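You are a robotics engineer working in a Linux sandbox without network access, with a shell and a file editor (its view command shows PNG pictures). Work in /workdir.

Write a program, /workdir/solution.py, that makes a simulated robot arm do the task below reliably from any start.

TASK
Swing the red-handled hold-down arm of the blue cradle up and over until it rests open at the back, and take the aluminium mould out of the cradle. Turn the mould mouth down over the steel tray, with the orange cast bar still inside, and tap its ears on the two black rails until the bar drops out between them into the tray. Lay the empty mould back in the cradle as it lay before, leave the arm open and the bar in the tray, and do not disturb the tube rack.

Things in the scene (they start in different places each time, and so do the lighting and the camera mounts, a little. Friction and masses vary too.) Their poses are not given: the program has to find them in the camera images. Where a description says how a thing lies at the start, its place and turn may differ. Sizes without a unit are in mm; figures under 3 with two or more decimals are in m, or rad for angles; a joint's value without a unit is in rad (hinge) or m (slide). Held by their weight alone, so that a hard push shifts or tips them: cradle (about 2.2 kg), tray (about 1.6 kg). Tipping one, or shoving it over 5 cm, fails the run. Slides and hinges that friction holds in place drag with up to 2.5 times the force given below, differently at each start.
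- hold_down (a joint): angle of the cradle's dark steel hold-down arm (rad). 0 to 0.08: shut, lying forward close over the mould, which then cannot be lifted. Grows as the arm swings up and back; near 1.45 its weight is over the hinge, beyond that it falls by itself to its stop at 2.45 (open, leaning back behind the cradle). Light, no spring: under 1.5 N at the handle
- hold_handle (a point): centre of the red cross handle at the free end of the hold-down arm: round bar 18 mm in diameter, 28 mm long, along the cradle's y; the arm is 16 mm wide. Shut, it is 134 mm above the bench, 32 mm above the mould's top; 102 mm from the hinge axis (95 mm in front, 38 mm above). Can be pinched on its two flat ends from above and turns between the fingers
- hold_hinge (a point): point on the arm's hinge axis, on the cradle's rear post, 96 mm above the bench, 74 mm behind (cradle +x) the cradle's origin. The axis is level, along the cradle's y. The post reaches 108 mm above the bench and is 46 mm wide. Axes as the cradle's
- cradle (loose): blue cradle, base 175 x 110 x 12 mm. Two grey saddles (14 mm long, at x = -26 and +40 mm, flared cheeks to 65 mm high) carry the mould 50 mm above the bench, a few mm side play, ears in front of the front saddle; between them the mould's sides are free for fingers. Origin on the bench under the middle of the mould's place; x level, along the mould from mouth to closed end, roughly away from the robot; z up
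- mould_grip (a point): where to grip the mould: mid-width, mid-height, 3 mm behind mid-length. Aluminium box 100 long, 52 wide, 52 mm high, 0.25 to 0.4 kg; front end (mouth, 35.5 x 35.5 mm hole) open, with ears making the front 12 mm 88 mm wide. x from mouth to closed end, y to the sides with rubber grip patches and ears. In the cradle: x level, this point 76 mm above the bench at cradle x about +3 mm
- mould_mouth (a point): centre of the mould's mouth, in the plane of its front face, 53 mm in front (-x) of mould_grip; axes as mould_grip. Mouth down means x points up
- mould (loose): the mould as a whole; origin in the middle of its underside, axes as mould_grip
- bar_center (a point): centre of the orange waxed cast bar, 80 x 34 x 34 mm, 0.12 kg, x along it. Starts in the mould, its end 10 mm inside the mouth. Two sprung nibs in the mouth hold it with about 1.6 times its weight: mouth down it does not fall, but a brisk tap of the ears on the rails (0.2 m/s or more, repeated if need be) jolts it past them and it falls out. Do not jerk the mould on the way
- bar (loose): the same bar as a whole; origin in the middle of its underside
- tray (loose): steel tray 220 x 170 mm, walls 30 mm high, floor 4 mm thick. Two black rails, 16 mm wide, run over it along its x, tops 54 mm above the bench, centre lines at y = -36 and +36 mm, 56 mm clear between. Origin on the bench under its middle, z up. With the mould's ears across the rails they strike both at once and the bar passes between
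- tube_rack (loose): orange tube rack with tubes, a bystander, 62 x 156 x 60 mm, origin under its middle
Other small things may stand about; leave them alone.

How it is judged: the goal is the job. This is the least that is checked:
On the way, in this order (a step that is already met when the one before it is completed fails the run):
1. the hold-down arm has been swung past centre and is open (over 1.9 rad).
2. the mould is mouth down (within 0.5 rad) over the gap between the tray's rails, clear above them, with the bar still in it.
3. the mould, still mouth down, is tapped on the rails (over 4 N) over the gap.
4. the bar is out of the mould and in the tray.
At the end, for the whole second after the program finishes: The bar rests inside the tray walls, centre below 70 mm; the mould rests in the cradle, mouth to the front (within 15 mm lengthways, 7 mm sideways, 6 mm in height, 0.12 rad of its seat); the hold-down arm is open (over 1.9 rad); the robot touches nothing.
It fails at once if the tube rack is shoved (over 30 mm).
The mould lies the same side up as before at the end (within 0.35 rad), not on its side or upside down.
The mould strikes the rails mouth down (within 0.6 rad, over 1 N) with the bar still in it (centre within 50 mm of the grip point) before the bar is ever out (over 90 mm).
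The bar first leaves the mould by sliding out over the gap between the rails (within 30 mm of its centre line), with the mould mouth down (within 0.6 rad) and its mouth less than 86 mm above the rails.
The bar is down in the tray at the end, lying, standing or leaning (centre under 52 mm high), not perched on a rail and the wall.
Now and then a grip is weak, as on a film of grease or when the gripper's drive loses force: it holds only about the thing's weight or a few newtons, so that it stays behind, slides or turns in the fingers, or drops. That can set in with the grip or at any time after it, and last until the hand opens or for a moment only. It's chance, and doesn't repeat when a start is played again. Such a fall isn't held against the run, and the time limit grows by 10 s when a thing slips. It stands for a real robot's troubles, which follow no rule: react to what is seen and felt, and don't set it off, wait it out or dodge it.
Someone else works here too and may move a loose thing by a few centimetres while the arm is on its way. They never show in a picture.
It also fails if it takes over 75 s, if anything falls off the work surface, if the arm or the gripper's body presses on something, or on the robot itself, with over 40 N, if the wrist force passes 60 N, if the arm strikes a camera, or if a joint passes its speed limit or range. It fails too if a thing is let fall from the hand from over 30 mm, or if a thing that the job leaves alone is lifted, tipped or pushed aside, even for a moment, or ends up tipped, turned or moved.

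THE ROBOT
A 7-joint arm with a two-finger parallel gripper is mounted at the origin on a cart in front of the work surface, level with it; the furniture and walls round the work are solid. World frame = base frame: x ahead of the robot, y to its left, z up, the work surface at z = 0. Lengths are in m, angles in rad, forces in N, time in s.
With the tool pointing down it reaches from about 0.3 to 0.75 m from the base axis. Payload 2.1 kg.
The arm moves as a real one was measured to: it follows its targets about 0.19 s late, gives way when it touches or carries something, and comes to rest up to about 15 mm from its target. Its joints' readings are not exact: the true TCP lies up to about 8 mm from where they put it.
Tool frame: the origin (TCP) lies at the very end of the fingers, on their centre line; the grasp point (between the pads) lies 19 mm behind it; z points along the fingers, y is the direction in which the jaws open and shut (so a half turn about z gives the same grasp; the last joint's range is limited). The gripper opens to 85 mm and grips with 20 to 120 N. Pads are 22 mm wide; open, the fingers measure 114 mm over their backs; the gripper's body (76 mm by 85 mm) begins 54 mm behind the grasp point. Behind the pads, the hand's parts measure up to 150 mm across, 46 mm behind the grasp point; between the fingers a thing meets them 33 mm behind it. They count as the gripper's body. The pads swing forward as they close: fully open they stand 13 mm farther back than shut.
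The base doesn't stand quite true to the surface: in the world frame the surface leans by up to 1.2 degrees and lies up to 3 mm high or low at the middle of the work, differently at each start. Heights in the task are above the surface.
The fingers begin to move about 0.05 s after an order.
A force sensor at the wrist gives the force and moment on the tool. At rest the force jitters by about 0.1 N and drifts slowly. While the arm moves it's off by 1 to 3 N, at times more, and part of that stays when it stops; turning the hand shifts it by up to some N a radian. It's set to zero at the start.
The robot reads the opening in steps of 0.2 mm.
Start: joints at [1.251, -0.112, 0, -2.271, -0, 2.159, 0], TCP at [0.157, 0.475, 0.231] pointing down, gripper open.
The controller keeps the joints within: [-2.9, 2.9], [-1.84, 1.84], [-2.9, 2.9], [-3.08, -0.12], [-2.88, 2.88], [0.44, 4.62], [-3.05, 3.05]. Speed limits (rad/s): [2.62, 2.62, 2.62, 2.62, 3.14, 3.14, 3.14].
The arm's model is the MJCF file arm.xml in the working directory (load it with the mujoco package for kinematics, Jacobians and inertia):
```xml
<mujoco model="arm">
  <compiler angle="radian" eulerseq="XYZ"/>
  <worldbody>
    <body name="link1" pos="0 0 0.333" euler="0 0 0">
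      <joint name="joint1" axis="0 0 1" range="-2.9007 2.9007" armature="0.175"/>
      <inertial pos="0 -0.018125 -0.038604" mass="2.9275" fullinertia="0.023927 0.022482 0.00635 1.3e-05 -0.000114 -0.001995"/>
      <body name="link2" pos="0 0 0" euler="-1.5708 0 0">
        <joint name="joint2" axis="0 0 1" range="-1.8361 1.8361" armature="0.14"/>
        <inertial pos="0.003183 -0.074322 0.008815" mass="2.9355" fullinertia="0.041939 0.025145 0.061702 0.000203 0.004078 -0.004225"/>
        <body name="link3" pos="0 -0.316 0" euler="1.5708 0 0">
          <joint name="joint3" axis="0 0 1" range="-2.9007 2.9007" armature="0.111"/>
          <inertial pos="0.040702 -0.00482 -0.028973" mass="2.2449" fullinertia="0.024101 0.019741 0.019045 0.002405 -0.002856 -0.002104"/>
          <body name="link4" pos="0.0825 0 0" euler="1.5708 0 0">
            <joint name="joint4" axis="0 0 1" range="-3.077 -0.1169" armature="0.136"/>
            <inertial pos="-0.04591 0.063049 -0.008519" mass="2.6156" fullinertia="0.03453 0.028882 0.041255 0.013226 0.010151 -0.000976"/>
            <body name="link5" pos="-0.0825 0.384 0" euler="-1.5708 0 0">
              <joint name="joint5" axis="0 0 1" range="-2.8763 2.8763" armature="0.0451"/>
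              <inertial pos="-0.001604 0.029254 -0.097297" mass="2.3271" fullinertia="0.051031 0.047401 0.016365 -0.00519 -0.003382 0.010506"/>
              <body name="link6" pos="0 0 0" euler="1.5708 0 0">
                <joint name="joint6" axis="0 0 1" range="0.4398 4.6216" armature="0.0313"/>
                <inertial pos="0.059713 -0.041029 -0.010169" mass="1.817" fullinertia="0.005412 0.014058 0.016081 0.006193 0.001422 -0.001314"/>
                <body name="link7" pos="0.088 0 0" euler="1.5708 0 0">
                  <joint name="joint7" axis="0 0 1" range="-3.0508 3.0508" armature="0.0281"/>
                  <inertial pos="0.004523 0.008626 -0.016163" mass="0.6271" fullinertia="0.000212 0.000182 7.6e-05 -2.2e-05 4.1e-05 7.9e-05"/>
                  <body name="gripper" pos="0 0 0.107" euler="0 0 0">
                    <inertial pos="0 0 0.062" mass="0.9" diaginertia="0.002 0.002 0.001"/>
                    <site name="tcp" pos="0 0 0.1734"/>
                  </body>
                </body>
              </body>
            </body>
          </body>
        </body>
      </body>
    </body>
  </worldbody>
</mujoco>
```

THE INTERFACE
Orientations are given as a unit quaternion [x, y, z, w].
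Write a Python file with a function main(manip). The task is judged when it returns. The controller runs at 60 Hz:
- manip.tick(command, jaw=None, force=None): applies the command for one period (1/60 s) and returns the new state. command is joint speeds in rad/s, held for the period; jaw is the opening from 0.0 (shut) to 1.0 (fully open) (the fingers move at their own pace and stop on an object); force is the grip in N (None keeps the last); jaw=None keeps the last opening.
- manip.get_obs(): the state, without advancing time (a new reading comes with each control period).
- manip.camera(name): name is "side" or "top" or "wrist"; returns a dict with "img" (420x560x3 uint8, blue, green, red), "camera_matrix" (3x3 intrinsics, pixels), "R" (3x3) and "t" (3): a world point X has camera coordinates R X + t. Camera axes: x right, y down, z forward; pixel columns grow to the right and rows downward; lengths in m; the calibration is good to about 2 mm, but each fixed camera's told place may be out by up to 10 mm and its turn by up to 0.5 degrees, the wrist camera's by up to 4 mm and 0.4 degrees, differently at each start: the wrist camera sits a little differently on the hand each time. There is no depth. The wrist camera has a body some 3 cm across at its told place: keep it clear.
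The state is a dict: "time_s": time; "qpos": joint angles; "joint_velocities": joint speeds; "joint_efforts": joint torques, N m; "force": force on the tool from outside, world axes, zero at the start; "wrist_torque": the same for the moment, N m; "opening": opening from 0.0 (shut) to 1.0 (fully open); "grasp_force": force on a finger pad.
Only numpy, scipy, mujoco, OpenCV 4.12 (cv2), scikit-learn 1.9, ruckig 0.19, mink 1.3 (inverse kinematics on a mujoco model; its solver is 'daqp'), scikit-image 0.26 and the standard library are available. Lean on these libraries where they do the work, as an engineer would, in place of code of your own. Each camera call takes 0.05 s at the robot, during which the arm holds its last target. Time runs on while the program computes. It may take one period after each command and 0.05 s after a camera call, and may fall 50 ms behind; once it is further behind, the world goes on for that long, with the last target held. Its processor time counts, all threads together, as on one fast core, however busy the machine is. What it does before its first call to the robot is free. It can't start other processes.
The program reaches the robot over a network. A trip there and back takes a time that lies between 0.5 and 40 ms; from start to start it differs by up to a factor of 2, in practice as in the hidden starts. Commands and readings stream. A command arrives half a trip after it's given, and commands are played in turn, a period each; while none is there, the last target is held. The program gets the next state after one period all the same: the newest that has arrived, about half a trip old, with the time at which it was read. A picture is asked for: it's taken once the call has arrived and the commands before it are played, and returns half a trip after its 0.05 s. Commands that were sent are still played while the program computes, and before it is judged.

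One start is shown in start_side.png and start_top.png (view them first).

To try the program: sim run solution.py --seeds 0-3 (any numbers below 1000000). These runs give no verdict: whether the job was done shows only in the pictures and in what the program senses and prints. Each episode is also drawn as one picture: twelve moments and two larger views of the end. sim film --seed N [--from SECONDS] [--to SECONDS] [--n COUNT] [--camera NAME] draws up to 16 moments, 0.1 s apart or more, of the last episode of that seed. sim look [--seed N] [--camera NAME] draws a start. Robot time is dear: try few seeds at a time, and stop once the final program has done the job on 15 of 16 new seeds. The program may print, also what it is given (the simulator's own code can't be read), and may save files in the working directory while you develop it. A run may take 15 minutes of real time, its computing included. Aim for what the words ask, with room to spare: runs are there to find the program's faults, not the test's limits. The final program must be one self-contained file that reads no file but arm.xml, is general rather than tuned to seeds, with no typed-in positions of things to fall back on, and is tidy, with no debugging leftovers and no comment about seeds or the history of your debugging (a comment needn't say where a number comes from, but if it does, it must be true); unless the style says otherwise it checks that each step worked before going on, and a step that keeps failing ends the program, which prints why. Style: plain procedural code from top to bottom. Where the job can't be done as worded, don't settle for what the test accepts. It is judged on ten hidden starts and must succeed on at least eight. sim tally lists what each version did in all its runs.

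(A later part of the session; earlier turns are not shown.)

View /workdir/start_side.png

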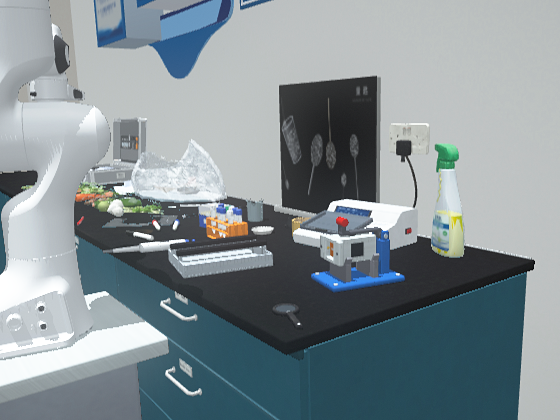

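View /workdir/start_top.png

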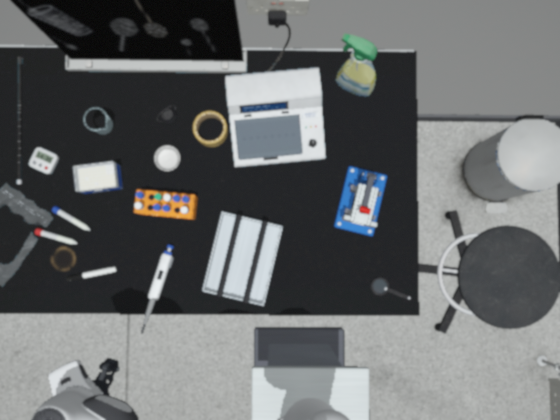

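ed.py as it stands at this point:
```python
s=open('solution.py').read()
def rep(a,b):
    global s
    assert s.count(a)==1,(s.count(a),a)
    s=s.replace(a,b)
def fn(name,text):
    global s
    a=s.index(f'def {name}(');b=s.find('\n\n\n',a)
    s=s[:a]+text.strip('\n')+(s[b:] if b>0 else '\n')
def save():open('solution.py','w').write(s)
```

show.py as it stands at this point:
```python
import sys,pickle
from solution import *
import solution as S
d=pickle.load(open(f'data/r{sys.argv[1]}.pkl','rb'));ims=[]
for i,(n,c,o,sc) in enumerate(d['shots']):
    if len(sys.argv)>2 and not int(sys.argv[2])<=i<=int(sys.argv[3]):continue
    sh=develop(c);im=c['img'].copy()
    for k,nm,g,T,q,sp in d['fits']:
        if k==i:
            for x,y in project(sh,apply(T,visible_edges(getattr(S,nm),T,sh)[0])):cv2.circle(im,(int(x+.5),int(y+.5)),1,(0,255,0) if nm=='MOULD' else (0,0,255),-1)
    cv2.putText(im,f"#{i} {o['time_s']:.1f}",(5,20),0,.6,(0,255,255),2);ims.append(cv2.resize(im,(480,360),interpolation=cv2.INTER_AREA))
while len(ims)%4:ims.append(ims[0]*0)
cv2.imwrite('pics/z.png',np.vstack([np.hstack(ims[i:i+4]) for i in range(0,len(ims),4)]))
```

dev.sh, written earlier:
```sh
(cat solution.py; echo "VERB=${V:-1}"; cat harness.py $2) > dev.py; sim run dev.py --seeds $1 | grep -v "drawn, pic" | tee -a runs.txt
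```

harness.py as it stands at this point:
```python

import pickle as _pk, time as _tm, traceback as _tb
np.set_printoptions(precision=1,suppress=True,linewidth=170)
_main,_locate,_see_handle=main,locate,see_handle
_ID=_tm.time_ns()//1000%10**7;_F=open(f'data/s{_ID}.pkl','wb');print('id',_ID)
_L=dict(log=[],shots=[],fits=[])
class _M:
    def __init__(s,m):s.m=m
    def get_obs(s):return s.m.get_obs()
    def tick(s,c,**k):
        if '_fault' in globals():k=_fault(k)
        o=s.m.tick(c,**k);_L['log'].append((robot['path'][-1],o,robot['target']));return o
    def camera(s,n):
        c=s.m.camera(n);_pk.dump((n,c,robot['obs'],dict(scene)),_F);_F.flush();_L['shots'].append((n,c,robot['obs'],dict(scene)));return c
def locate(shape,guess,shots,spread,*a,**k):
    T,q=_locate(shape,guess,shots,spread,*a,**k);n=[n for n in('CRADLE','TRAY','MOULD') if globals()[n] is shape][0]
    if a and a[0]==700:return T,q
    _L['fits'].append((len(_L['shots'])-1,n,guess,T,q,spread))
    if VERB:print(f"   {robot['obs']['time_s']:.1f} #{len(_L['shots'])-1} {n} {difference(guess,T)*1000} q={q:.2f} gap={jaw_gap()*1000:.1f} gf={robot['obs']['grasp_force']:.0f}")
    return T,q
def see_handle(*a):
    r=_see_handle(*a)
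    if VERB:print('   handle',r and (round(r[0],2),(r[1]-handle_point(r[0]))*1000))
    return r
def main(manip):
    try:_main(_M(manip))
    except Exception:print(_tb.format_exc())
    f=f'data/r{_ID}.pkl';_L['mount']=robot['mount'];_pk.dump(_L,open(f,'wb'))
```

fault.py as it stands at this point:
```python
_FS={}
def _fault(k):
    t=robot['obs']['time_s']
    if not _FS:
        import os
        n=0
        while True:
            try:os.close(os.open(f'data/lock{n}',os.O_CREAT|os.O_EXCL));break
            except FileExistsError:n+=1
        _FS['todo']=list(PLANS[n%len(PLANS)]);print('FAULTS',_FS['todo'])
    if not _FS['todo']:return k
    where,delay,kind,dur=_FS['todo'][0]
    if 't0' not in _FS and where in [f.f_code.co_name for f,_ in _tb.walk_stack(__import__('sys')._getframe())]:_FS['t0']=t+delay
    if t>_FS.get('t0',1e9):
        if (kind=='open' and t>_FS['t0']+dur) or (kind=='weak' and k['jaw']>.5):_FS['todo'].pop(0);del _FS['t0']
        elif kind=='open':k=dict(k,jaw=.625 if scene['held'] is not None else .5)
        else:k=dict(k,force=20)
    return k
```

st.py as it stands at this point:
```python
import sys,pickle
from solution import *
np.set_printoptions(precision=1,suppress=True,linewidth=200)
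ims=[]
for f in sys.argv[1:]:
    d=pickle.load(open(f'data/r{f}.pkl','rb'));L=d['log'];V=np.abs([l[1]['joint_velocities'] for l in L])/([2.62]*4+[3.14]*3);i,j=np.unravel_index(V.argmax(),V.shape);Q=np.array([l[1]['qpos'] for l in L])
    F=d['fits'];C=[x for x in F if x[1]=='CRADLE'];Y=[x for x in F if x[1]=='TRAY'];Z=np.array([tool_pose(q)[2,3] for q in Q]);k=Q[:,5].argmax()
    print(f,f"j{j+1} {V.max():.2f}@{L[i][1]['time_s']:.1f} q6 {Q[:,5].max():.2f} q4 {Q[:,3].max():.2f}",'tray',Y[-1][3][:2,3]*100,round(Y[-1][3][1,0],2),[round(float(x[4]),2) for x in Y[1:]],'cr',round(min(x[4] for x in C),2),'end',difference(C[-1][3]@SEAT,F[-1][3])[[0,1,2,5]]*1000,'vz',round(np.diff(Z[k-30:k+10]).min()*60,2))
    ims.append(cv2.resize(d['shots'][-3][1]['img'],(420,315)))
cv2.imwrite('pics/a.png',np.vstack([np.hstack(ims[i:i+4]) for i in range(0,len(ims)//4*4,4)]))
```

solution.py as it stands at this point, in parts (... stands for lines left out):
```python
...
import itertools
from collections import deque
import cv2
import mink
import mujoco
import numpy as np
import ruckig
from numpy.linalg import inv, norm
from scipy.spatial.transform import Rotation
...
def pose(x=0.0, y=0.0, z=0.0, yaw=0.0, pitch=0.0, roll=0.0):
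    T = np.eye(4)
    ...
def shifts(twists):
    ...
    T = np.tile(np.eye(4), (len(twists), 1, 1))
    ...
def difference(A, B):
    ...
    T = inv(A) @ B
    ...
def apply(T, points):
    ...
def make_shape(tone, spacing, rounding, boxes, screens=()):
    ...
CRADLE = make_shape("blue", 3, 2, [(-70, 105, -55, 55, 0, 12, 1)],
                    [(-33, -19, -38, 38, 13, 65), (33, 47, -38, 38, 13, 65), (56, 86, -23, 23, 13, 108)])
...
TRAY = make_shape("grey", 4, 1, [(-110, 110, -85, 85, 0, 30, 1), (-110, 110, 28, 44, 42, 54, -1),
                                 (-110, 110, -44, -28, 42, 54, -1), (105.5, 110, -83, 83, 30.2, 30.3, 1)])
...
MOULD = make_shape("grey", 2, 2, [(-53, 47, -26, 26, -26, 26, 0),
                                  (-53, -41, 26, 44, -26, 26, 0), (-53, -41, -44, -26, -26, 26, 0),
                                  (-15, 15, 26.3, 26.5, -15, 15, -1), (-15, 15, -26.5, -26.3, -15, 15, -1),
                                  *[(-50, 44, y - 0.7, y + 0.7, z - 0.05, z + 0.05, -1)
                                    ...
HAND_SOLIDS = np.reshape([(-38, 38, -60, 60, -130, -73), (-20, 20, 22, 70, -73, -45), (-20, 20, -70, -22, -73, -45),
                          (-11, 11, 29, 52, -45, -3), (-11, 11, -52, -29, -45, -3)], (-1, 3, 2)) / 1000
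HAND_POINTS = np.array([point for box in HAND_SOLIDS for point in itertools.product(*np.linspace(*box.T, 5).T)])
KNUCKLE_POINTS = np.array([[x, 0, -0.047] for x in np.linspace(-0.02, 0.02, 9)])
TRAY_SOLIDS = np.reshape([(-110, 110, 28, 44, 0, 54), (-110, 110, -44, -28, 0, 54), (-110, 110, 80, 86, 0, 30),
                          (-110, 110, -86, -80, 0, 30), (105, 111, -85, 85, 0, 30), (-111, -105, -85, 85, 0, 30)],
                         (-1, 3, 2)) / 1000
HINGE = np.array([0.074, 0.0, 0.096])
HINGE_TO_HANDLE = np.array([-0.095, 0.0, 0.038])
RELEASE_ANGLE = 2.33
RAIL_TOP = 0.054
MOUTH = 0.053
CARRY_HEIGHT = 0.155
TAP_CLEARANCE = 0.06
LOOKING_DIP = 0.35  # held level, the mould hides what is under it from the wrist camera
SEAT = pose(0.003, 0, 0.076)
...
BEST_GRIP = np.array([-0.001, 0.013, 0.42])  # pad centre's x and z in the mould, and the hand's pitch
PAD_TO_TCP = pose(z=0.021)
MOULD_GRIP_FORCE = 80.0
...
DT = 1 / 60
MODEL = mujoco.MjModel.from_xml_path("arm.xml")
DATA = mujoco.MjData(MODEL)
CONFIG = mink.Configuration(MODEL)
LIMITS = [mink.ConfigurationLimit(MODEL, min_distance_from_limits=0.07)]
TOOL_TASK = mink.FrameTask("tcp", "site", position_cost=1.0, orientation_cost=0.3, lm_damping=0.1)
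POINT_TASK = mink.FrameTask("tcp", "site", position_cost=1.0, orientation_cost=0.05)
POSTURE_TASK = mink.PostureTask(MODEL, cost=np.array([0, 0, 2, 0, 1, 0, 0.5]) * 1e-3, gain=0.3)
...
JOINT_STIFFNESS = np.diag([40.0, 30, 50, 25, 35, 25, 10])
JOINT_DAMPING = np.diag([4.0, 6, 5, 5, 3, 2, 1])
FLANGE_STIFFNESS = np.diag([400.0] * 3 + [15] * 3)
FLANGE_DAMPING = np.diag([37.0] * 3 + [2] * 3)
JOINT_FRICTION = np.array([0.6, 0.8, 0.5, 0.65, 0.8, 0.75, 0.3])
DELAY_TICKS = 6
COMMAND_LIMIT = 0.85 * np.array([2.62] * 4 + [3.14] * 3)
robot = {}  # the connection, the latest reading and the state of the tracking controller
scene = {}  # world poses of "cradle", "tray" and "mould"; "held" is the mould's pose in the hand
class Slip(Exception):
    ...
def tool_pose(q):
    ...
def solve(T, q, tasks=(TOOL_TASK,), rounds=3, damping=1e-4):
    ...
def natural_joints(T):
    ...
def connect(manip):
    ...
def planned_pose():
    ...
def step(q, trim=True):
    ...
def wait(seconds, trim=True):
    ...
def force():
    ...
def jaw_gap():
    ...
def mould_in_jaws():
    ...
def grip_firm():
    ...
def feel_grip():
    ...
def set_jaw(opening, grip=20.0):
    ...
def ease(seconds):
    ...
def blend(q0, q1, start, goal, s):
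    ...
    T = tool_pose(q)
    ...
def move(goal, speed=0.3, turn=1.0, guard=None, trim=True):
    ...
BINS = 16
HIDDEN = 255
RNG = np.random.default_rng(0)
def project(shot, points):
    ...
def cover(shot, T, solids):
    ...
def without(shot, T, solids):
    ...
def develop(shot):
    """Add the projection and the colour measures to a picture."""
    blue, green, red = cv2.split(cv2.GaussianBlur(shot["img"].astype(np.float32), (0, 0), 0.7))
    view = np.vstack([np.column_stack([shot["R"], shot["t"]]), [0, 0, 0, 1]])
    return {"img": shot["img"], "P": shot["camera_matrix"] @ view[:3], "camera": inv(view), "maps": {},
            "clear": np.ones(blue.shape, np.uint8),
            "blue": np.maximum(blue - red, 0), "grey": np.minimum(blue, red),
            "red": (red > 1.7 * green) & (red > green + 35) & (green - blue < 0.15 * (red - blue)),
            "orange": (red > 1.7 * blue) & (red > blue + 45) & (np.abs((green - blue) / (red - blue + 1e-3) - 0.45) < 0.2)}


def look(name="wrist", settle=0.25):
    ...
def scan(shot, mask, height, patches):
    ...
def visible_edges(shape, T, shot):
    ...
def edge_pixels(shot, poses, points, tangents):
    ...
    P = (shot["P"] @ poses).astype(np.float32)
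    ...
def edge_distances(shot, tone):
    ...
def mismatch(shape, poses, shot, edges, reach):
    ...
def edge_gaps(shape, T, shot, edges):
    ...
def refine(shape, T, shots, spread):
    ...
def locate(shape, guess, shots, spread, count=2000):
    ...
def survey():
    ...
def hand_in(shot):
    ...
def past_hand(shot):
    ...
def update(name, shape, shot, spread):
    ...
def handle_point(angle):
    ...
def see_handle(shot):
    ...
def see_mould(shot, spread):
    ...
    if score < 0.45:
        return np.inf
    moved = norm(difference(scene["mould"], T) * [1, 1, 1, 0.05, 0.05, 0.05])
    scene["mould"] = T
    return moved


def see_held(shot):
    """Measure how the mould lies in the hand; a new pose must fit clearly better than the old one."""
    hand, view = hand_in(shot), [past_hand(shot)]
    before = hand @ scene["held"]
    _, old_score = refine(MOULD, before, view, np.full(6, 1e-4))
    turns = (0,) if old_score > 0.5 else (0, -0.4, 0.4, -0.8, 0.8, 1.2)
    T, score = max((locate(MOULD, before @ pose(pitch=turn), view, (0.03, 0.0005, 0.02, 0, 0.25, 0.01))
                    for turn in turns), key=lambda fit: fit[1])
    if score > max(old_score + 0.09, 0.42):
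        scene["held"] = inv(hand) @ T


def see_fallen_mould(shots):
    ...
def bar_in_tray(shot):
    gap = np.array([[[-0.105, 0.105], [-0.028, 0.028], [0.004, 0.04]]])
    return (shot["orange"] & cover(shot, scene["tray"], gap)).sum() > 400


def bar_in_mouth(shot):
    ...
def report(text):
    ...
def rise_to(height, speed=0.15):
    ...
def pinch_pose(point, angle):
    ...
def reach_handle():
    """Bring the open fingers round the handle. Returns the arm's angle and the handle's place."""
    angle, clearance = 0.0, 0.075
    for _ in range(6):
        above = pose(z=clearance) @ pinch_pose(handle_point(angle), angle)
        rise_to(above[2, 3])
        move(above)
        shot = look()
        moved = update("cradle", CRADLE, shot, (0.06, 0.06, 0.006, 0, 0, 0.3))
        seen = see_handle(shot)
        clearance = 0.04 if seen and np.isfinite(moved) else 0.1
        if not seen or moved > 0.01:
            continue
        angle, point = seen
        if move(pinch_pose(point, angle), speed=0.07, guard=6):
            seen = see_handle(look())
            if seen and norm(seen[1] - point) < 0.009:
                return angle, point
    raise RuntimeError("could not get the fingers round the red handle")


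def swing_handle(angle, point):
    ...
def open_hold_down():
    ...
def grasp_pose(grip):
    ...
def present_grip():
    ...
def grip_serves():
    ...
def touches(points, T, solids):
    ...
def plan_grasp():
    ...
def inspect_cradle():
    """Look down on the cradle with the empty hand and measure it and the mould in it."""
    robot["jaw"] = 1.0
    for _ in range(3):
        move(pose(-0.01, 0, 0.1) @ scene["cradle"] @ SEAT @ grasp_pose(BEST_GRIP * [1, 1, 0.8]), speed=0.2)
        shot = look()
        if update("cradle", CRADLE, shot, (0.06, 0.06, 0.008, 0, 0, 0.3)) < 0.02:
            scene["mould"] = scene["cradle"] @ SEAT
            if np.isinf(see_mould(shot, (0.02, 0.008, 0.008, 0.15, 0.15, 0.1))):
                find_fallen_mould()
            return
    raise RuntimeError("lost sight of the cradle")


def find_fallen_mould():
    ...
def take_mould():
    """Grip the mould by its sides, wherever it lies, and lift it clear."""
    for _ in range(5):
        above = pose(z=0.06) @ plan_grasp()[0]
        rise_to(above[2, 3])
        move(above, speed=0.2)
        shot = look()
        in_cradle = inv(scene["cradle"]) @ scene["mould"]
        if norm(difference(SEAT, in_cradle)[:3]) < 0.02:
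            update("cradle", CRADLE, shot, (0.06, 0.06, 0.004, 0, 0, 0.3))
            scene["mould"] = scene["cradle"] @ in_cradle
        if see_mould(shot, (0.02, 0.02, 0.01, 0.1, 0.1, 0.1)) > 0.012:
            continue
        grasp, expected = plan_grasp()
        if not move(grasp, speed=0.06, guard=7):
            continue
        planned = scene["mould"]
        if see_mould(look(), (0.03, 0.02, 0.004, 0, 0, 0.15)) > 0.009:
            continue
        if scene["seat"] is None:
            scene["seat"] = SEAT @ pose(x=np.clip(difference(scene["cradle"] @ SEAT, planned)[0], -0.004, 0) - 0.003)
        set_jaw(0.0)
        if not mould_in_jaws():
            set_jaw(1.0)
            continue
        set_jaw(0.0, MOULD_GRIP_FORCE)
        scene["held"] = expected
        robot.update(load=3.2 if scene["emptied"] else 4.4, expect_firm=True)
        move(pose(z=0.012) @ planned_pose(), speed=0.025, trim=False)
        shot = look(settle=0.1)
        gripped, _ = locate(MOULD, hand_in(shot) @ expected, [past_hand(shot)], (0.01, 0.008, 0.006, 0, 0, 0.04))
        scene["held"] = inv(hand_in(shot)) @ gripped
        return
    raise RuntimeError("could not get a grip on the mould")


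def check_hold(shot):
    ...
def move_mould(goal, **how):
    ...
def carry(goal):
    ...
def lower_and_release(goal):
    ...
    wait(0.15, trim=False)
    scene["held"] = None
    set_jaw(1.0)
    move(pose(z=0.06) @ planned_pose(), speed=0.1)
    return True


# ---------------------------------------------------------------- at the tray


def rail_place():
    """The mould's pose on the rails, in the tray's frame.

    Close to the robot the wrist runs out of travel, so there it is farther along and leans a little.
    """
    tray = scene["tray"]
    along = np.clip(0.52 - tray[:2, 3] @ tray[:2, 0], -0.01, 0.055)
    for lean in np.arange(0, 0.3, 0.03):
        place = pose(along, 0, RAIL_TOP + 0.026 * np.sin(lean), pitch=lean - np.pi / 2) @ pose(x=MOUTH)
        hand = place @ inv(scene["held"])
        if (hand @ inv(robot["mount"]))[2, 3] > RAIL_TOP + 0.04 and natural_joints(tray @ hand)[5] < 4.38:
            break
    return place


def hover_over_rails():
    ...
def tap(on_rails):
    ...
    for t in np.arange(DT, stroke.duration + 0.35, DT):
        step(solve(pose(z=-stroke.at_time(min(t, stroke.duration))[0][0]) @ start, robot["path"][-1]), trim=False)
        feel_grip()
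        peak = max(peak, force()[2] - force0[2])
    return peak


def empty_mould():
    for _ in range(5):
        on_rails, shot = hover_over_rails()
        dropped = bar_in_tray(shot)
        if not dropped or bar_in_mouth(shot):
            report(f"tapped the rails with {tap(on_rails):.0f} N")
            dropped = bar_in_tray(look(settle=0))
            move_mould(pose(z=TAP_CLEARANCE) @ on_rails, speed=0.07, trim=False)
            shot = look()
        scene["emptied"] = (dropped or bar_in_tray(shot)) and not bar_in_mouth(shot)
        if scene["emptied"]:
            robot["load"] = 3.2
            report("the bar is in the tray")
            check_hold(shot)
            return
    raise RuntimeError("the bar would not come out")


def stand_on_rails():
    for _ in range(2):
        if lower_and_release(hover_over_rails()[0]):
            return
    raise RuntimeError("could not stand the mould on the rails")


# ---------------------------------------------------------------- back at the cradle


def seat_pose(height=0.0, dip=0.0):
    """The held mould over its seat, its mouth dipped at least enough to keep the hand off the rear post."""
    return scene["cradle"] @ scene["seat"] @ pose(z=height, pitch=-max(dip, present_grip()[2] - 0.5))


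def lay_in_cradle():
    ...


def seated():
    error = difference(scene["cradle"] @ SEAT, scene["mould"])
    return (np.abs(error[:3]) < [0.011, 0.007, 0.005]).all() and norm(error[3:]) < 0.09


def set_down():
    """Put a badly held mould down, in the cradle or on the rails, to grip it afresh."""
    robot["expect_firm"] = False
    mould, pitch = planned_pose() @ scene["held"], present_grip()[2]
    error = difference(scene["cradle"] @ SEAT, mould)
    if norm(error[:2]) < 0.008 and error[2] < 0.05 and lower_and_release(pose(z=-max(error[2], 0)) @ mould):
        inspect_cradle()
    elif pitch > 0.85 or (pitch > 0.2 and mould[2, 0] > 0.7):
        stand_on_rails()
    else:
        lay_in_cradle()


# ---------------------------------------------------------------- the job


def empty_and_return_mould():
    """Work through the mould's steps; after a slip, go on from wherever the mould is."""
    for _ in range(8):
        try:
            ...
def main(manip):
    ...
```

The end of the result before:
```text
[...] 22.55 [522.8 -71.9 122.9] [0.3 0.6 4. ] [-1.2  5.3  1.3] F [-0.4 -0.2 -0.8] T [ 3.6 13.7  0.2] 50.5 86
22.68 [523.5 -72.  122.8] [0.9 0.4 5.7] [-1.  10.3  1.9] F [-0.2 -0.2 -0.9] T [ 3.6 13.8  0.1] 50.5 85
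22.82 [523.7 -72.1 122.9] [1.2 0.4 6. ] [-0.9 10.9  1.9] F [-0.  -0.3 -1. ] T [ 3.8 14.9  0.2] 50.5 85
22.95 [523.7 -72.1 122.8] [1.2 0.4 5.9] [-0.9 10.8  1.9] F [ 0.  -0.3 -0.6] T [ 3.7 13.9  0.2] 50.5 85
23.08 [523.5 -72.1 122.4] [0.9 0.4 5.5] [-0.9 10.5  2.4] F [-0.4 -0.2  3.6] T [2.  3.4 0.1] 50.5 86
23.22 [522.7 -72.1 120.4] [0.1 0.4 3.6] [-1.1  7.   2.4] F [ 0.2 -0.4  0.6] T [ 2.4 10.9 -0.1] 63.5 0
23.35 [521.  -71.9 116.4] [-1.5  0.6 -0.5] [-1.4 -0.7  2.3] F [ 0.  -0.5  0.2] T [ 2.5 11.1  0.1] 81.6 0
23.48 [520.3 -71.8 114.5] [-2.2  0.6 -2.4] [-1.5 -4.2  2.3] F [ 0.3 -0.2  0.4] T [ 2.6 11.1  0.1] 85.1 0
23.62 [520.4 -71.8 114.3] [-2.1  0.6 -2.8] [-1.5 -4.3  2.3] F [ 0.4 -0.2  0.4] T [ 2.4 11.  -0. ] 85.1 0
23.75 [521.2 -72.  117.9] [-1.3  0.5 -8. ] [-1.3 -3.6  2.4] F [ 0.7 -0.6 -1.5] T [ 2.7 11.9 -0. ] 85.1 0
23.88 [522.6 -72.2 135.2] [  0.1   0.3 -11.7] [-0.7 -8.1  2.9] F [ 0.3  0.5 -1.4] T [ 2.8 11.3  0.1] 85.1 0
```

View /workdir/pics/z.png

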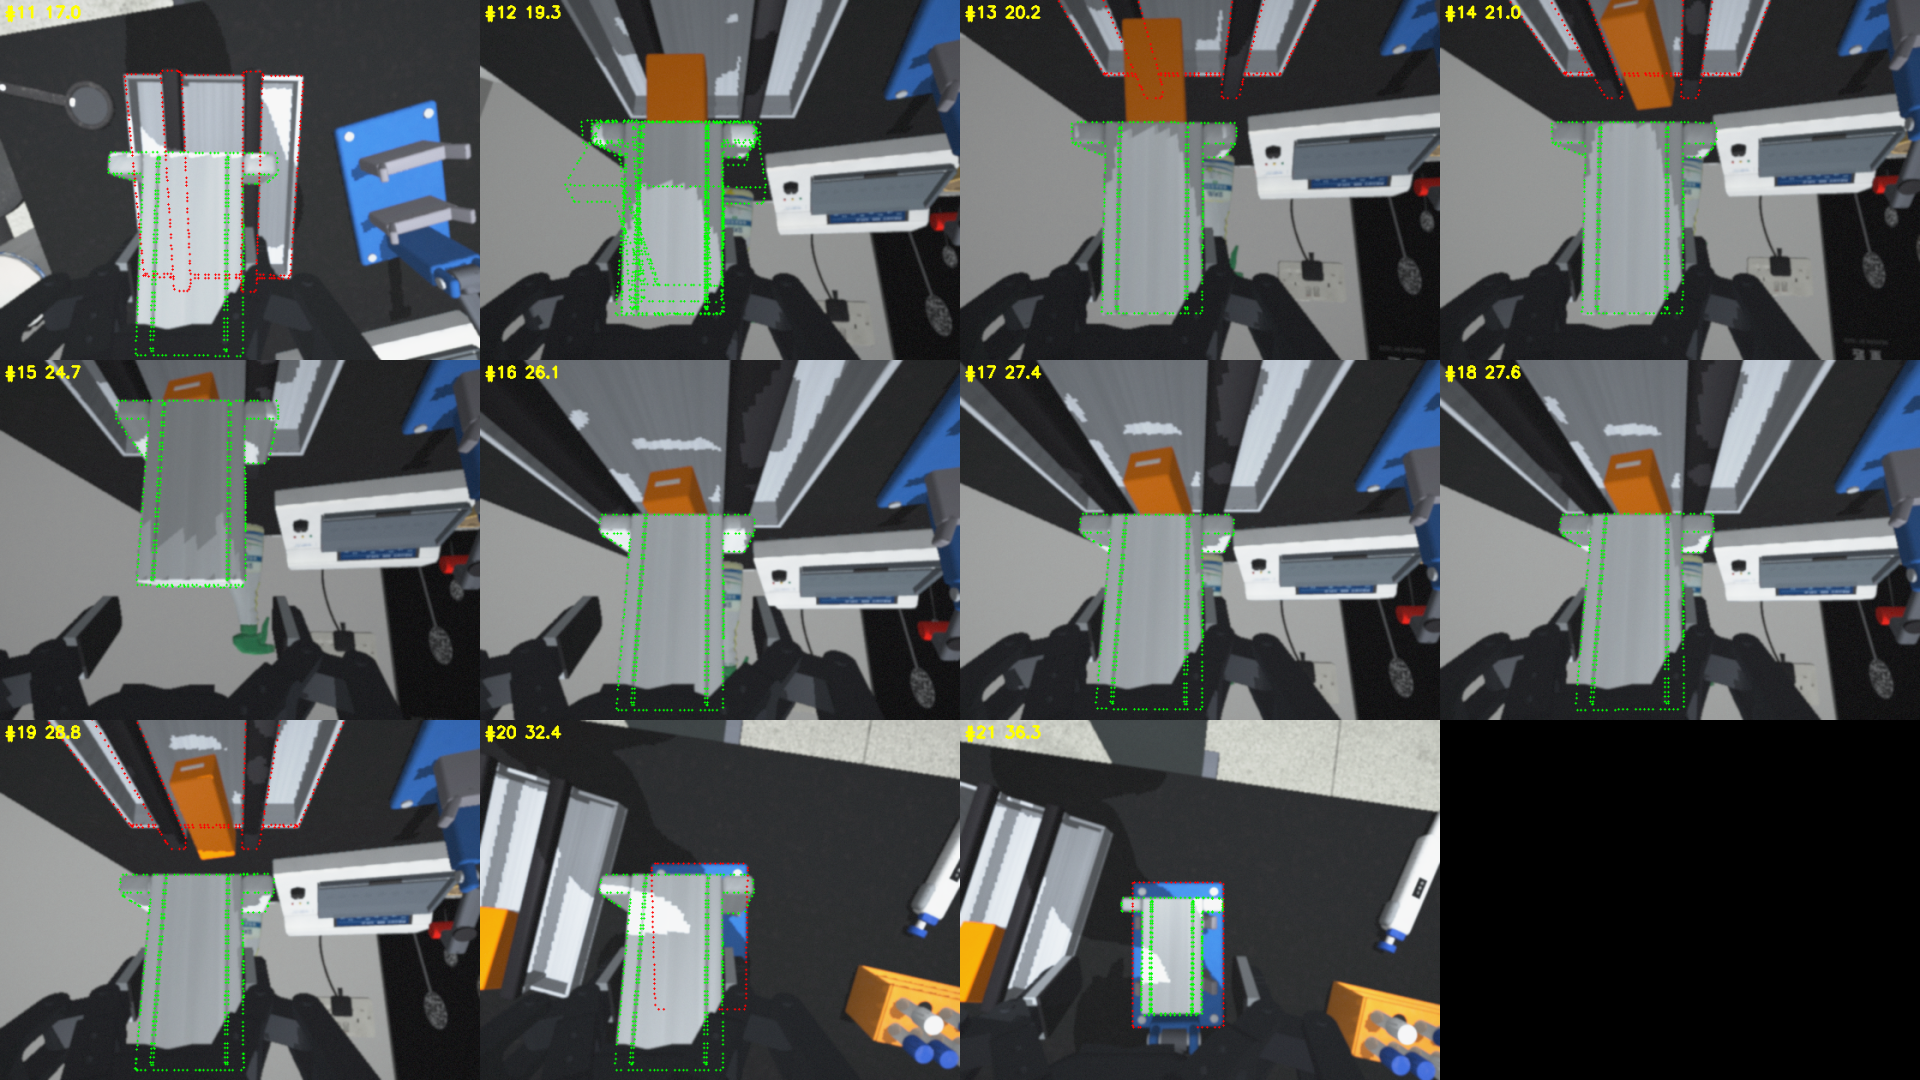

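```bash
cd /workdir; python3 - <<'E'
from ed import *
rep('[-0.028, 0.028], [0.004, 0.04]]])','[-0.028, 0.028], [0.004, 0.022]]])')
rep('''            "orange": (red > 1.7 * blue) & (red > blue + 45) & (np.abs((green - blue) / (red - blue + 1e-3) - 0.45) < 0.2)}''','''            "orange": (red > 2.2 * blue) & (red > blue + 45) & (red > 1.42 * green) & (green - blue > 0.25 * (red - blue))}''')
rep('''        scene["held"] = expected
''','''        see_gripped(look(settle=0), expected)
''')
rep('''        shot = look(settle=0.1)
        gripped, _ = locate(MOULD, hand_in(shot) @ expected, [past_hand(shot)], (0.01, 0.008, 0.006, 0, 0, 0.04))
        scene["held"] = inv(hand_in(shot)) @ gripped
''','''        see_gripped(look(settle=0.1), expected)
''')
rep('''def see_held(''','''def see_gripped(shot, expected):
    """Measure the freshly gripped mould in the hand, near its expected pose."""
    T, _ = locate(MOULD, hand_in(shot) @ expected, [past_hand(shot)], (0.01, 0.008, 0.006, 0, 0, 0.04))
    scene["held"] = inv(hand_in(shot)) @ T


def see_held(''')
rep('''def empty_mould():
    for _ in range(5):''','''def empty_mould():
    """Tap until the bar is seen in the tray and clear of the mouth."""
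    for attempt in range(5):''')
rep('''            shot = look()
        scene["emptied"]''','''            shot = look()
        elif attempt == 0:
            report("the bar came out during a slip, not by a completed tap")
        scene["emptied"]''')
save()
h=open('harness.py').read()
h=h.replace("o=s.m.tick(c,**k);","w=k.pop('weak',0);o=s.m.tick(c,**k);o=dict(o,grasp_force=o['grasp_force']*(.5 if w else 1));")
open('harness.py','w').write(h)
f=open('fault.py').read().replace("k=dict(k,force=20)","k=dict(k,weak=1)").replace("        if (kind=='open' and","        if kind=='shift':\n            D=pose(*dur);scene['cradle']=D@scene['cradle'];scene['mould']=D@scene['mould']\n        if kind=='shift' or (kind=='open' and")
open('fault.py','w').write(f)
E
cat > t9.py <<'E'
import pickle
from solution import *
ims=[]
for f in '6663772 6790548 6752702 6733484 1388212 2740635 3206865 3643421 308589 2314888 6543029 8062288'.split():
    d=pickle.load(open(f'data/r{f}.pkl','rb'));robot['mount']=d['mount'];r=[]
    for n,c,o,sc in d['shots'][-5:-2]:
        sh=develop(c);scene.update(sc);r+=[int((sh['orange']&cover(sh,sc['tray'],np.array([[[-.105,.105],[-.028,.028],[.004,.022]]]))).sum()),bool(bar_in_mouth(sh))]
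    print(f,r,'red px',int(develop(d['shots'][5][1])['red'].sum()));im=c['img'].copy();im[sh['orange']]=(255,0,255);ims.append(cv2.resize(im[:220],(420,165)))
cv2.imwrite('pics/a.png',np.vstack([np.hstack(ims[i:i+4]) for i in(0,4,8)]))
E
python3 t9.py
rm -f data/lock*; (echo "PLANS=[[('reach_handle',0,'shift',(.025,-.025)),('take_mould',0,'shift',(-.025,.025)),('lay_in_cradle',0,'shift',(-.035,.02))],[('hover_over_rails',1.7,'weak',0),('lay_in_cradle',0,'shift',(.03,-.025))],[('tap',0.15,'weak',0),('lay_in_cradle',.8,'weak',0)],[('hover_over_rails',2.6,'open',.2)]]"; cat fault.py) > f.py; V=0 sh dev.sh 28-31 f.py
```

View /workdir/pics/a.png

```text
6663772 [0, False, 6256, True, 7092, False] red px 620
6790548 [0, False, 5901, True, 6607, False] red px 437
6752702 [0, False, 5640, True, 6183, False] red px 563
6733484 [0, False, 5513, True, 5771, False] red px 671
1388212 [0, False, 5468, True, 6016, False] red px 401
2740635 [0, False, 5869, True, 6305, False] red px 322
3206865 [0, False, 5894, True, 6678, False] red px 521
3643421 [0, False, 6029, True, 6858, False] red px 717
308589 [0, False, 5781, True, 6661, False] red px 541
2314888 [0, False, 5867, True, 6196, False] red px 680
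6543029 [0, False, 5594, True, 5907, False] red px 540
8062288 [0, False, 0, False, 5776, False] red px 709
seed 28: ran (56.58 s, 2.24 s of it while the program computed)
  peaks (forces smoothed over 0.04 s; joint_speed as a share of its limit): {'wrist_N': 13.88, 'joint_speed': 0.59}
  printed:
    id 8666177
    FAULTS [('hover_over_rails', 2.6, 'open', 0.2)]
      9.5 s: the hold-down arm is open
     17.7 s: the grip on the mould gave way
     17.7 s: the mould has left the fingers
     26.2 s: setting the mould down to grip it afresh
     46.7 s: tapped the rails with 20 N
     48.2 s: the bar is in the tray
     55.1 s: the empty mould is back in the cradle
seed 29: ran (33.25 s, 0.47 s of it while the program computed)
  peaks (forces smoothed over 0.04 s; joint_speed as a share of its limit): {'wrist_N': 13.48, 'joint_speed': 0.49}
  printed:
    id 8595114
    FAULTS [('reach_handle', 0, 'shift', (0.025, -0.025)), ('take_mould', 0, 'shift', (-0.025, 0.025)), ('lay_in_cradle', 0, 'shift', (-0.035, 0.02))]
      9.6 s: the hold-down arm is open
     22.7 s: tapped the rails with 13 N
     24.2 s: the bar is in the tray
     31.8 s: the empty mould is back in the cradle
seed 30: ran (50.14 s, 0.72 s of it while the program computed)
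  peaks (forces smoothed over 0.04 s; joint_speed as a share of its limit): {'wrist_N': 12.78, 'joint_speed': 0.49}
  printed:
    id 8652128
    FAULTS [('hover_over_rails', 1.7, 'weak', 0), ('lay_in_cradle', 0, 'shift', (0.03, -0.025))]
      9.6 s: the hold-down arm is open
     16.8 s: the grip on the mould gave way
     16.9 s: setting the mould down to grip it afresh
     26.5 s: the grip on the mould gave way
     26.6 s: setting the mould down to grip it afresh
     40.2 s: tapped the rails with 16 N
     41.7 s: the bar is in the tray
     48.7 s: the empty mould is back in the cradle
seed 31: ran (37.57 s, 0.49 s of it while the program computed)
  peaks (forces smoothed over 0.04 s; joint_speed as a share of its limit): {'wrist_N': 8.17, 'joint_speed': 0.48}; upsets: ['tray was moved 18 mm at 16.1 s']
  printed:
    id 8621063
    FAULTS [('tap', 0.15, 'weak', 0), ('lay_in_cradle', 0.8, 'weak', 0)]
      9.4 s: the hold-down arm is open
     21.7 s: the grip on the mould gave way
     21.8 s: setting the mould down to grip it afresh
     30.5 s: the bar came out during a slip, not by a completed tap
     30.5 s: the bar is in the tray
     31.6 s: the grip on the mould gave way
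     31.7 s: setting the mould down to grip it afresh
     36.3 s: stopped: could not stand the mould on the rails
4 run
```

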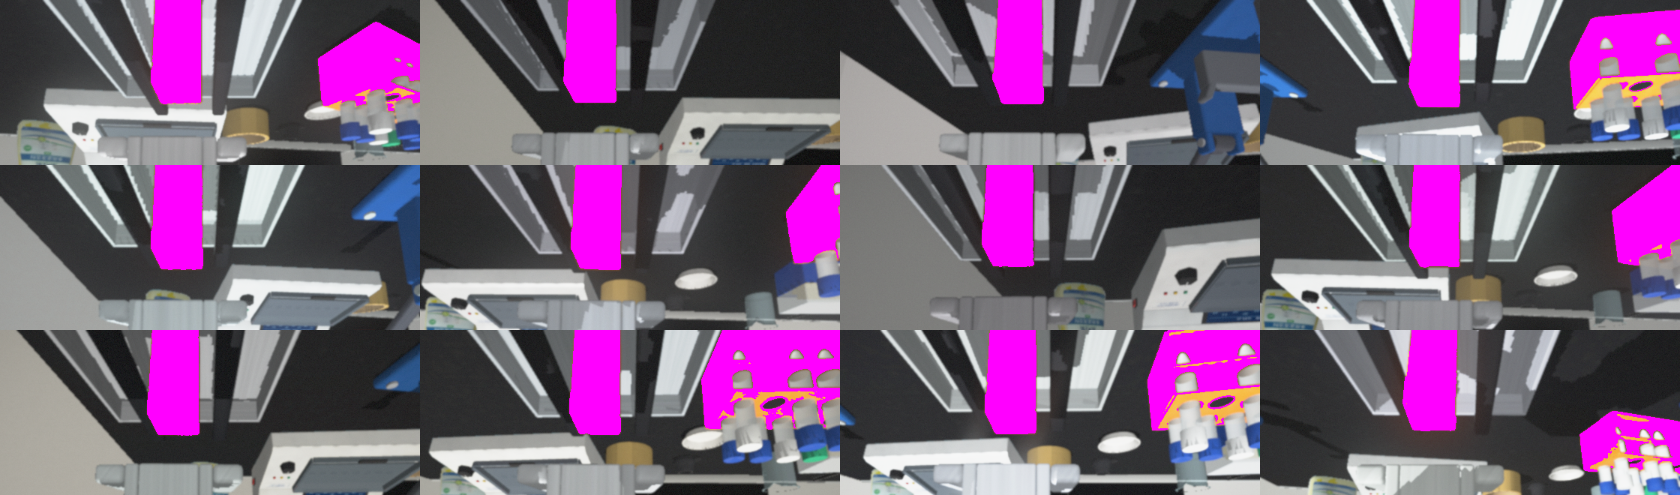

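```bash
cd /workdir; python3 - <<'E'
from ed import *
rep('''-0.01, 0.055)
''','''-0.01, 0.055)
    if scene["emptied"]:
        along -= 0.06  # clear of the standing bar
''')
fn('stand_on_rails','''
def stand_on_rails():
    for _ in range(3):
        on_rails, shot = hover_over_rails()
        if not scene["emptied"] and bar_in_tray(shot) and not bar_in_mouth(shot):
            report(UNTAPPED)
            scene["emptied"] = True
        elif lower_and_release(on_rails):
            return
    raise RuntimeError("could not stand the mould on the rails")
''')
rep('report("the bar came out during a slip, not by a completed tap")','report(UNTAPPED)')
rep('''at the tray

''','''at the tray

UNTAPPED = "the bar came out during a slip, not by a completed tap"

''')
fn('set_down','''
def set_down():
    """Put a badly held mould down, in the cradle or on the rails, to grip it afresh."""
    mould, pitch = tool_pose(robot["obs"]["qpos"]) @ scene["held"], present_grip()[2]
    off_seat = difference(scene["cradle"] @ SEAT, mould)
    over_rails = difference(scene["tray"], mould)[2] - RAIL_TOP - MOUTH
    if norm(off_seat[:2]) < 0.008 and off_seat[2] < 0.05 and lower_and_release(pose(z=-off_seat[2]) @ mould):
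        inspect_cradle()
    elif mould[2, 0] > 0.9 and over_rails < 0.025 and lower_and_release(pose(z=-over_rails) @ mould):
        return
    elif pitch > 0.85 or (pitch > 0.2 and mould[2, 0] > 0.8):
        stand_on_rails()
    else:
        lay_in_cradle()
''')
save()
E
python3 show.py 8062288 12 15; rm -f data/lock*; (echo "PLANS=[[('tap',0.5,'weak',0),('lay_in_cradle',.8,'weak',0)],[('tap',0.15,'weak',0)]]"; cat fault.py) > f.py; V=0 sh dev.sh 31-32 f.py
```

View /workdir/pics/z.png

```text
seed 31: ran (47.88 s, 0.61 s of it while the program computed)
  peaks (forces smoothed over 0.04 s; joint_speed as a share of its limit): {'wrist_N': 12.61, 'joint_speed': 0.56}; upsets: ['tray was moved 18 mm at 16.1 s']
  printed:
    id 596939
    FAULTS [('tap', 0.5, 'weak', 0), ('lay_in_cradle', 0.8, 'weak', 0)]
      9.4 s: the hold-down arm is open
     22.0 s: the grip on the mould gave way
     22.1 s: setting the mould down to grip it afresh
     28.6 s: the bar came out during a slip, not by a completed tap
     28.6 s: the bar is in the tray
     29.7 s: the grip on the mould gave way
     29.8 s: setting the mould down to grip it afresh
     46.4 s: the empty mould is back in the cradle
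seed 32: ran (39.3 s, 0.65 s of it while the program computed)
  peaks (forces smoothed over 0.04 s; joint_speed as a share of its limit): {'wrist_N': 12.18, 'joint_speed': 0.48}
  printed:
    id 783520
    FAULTS [('tap', 0.15, 'weak', 0)]
      9.8 s: the hold-down arm is open
     21.9 s: the grip on the mould gave way
     21.9 s: setting the mould down to grip it afresh
     30.4 s: the bar came out during a slip, not by a completed tap
     30.4 s: the bar is in the tray
     37.8 s: the empty mould is back in the cradle
2 run
```

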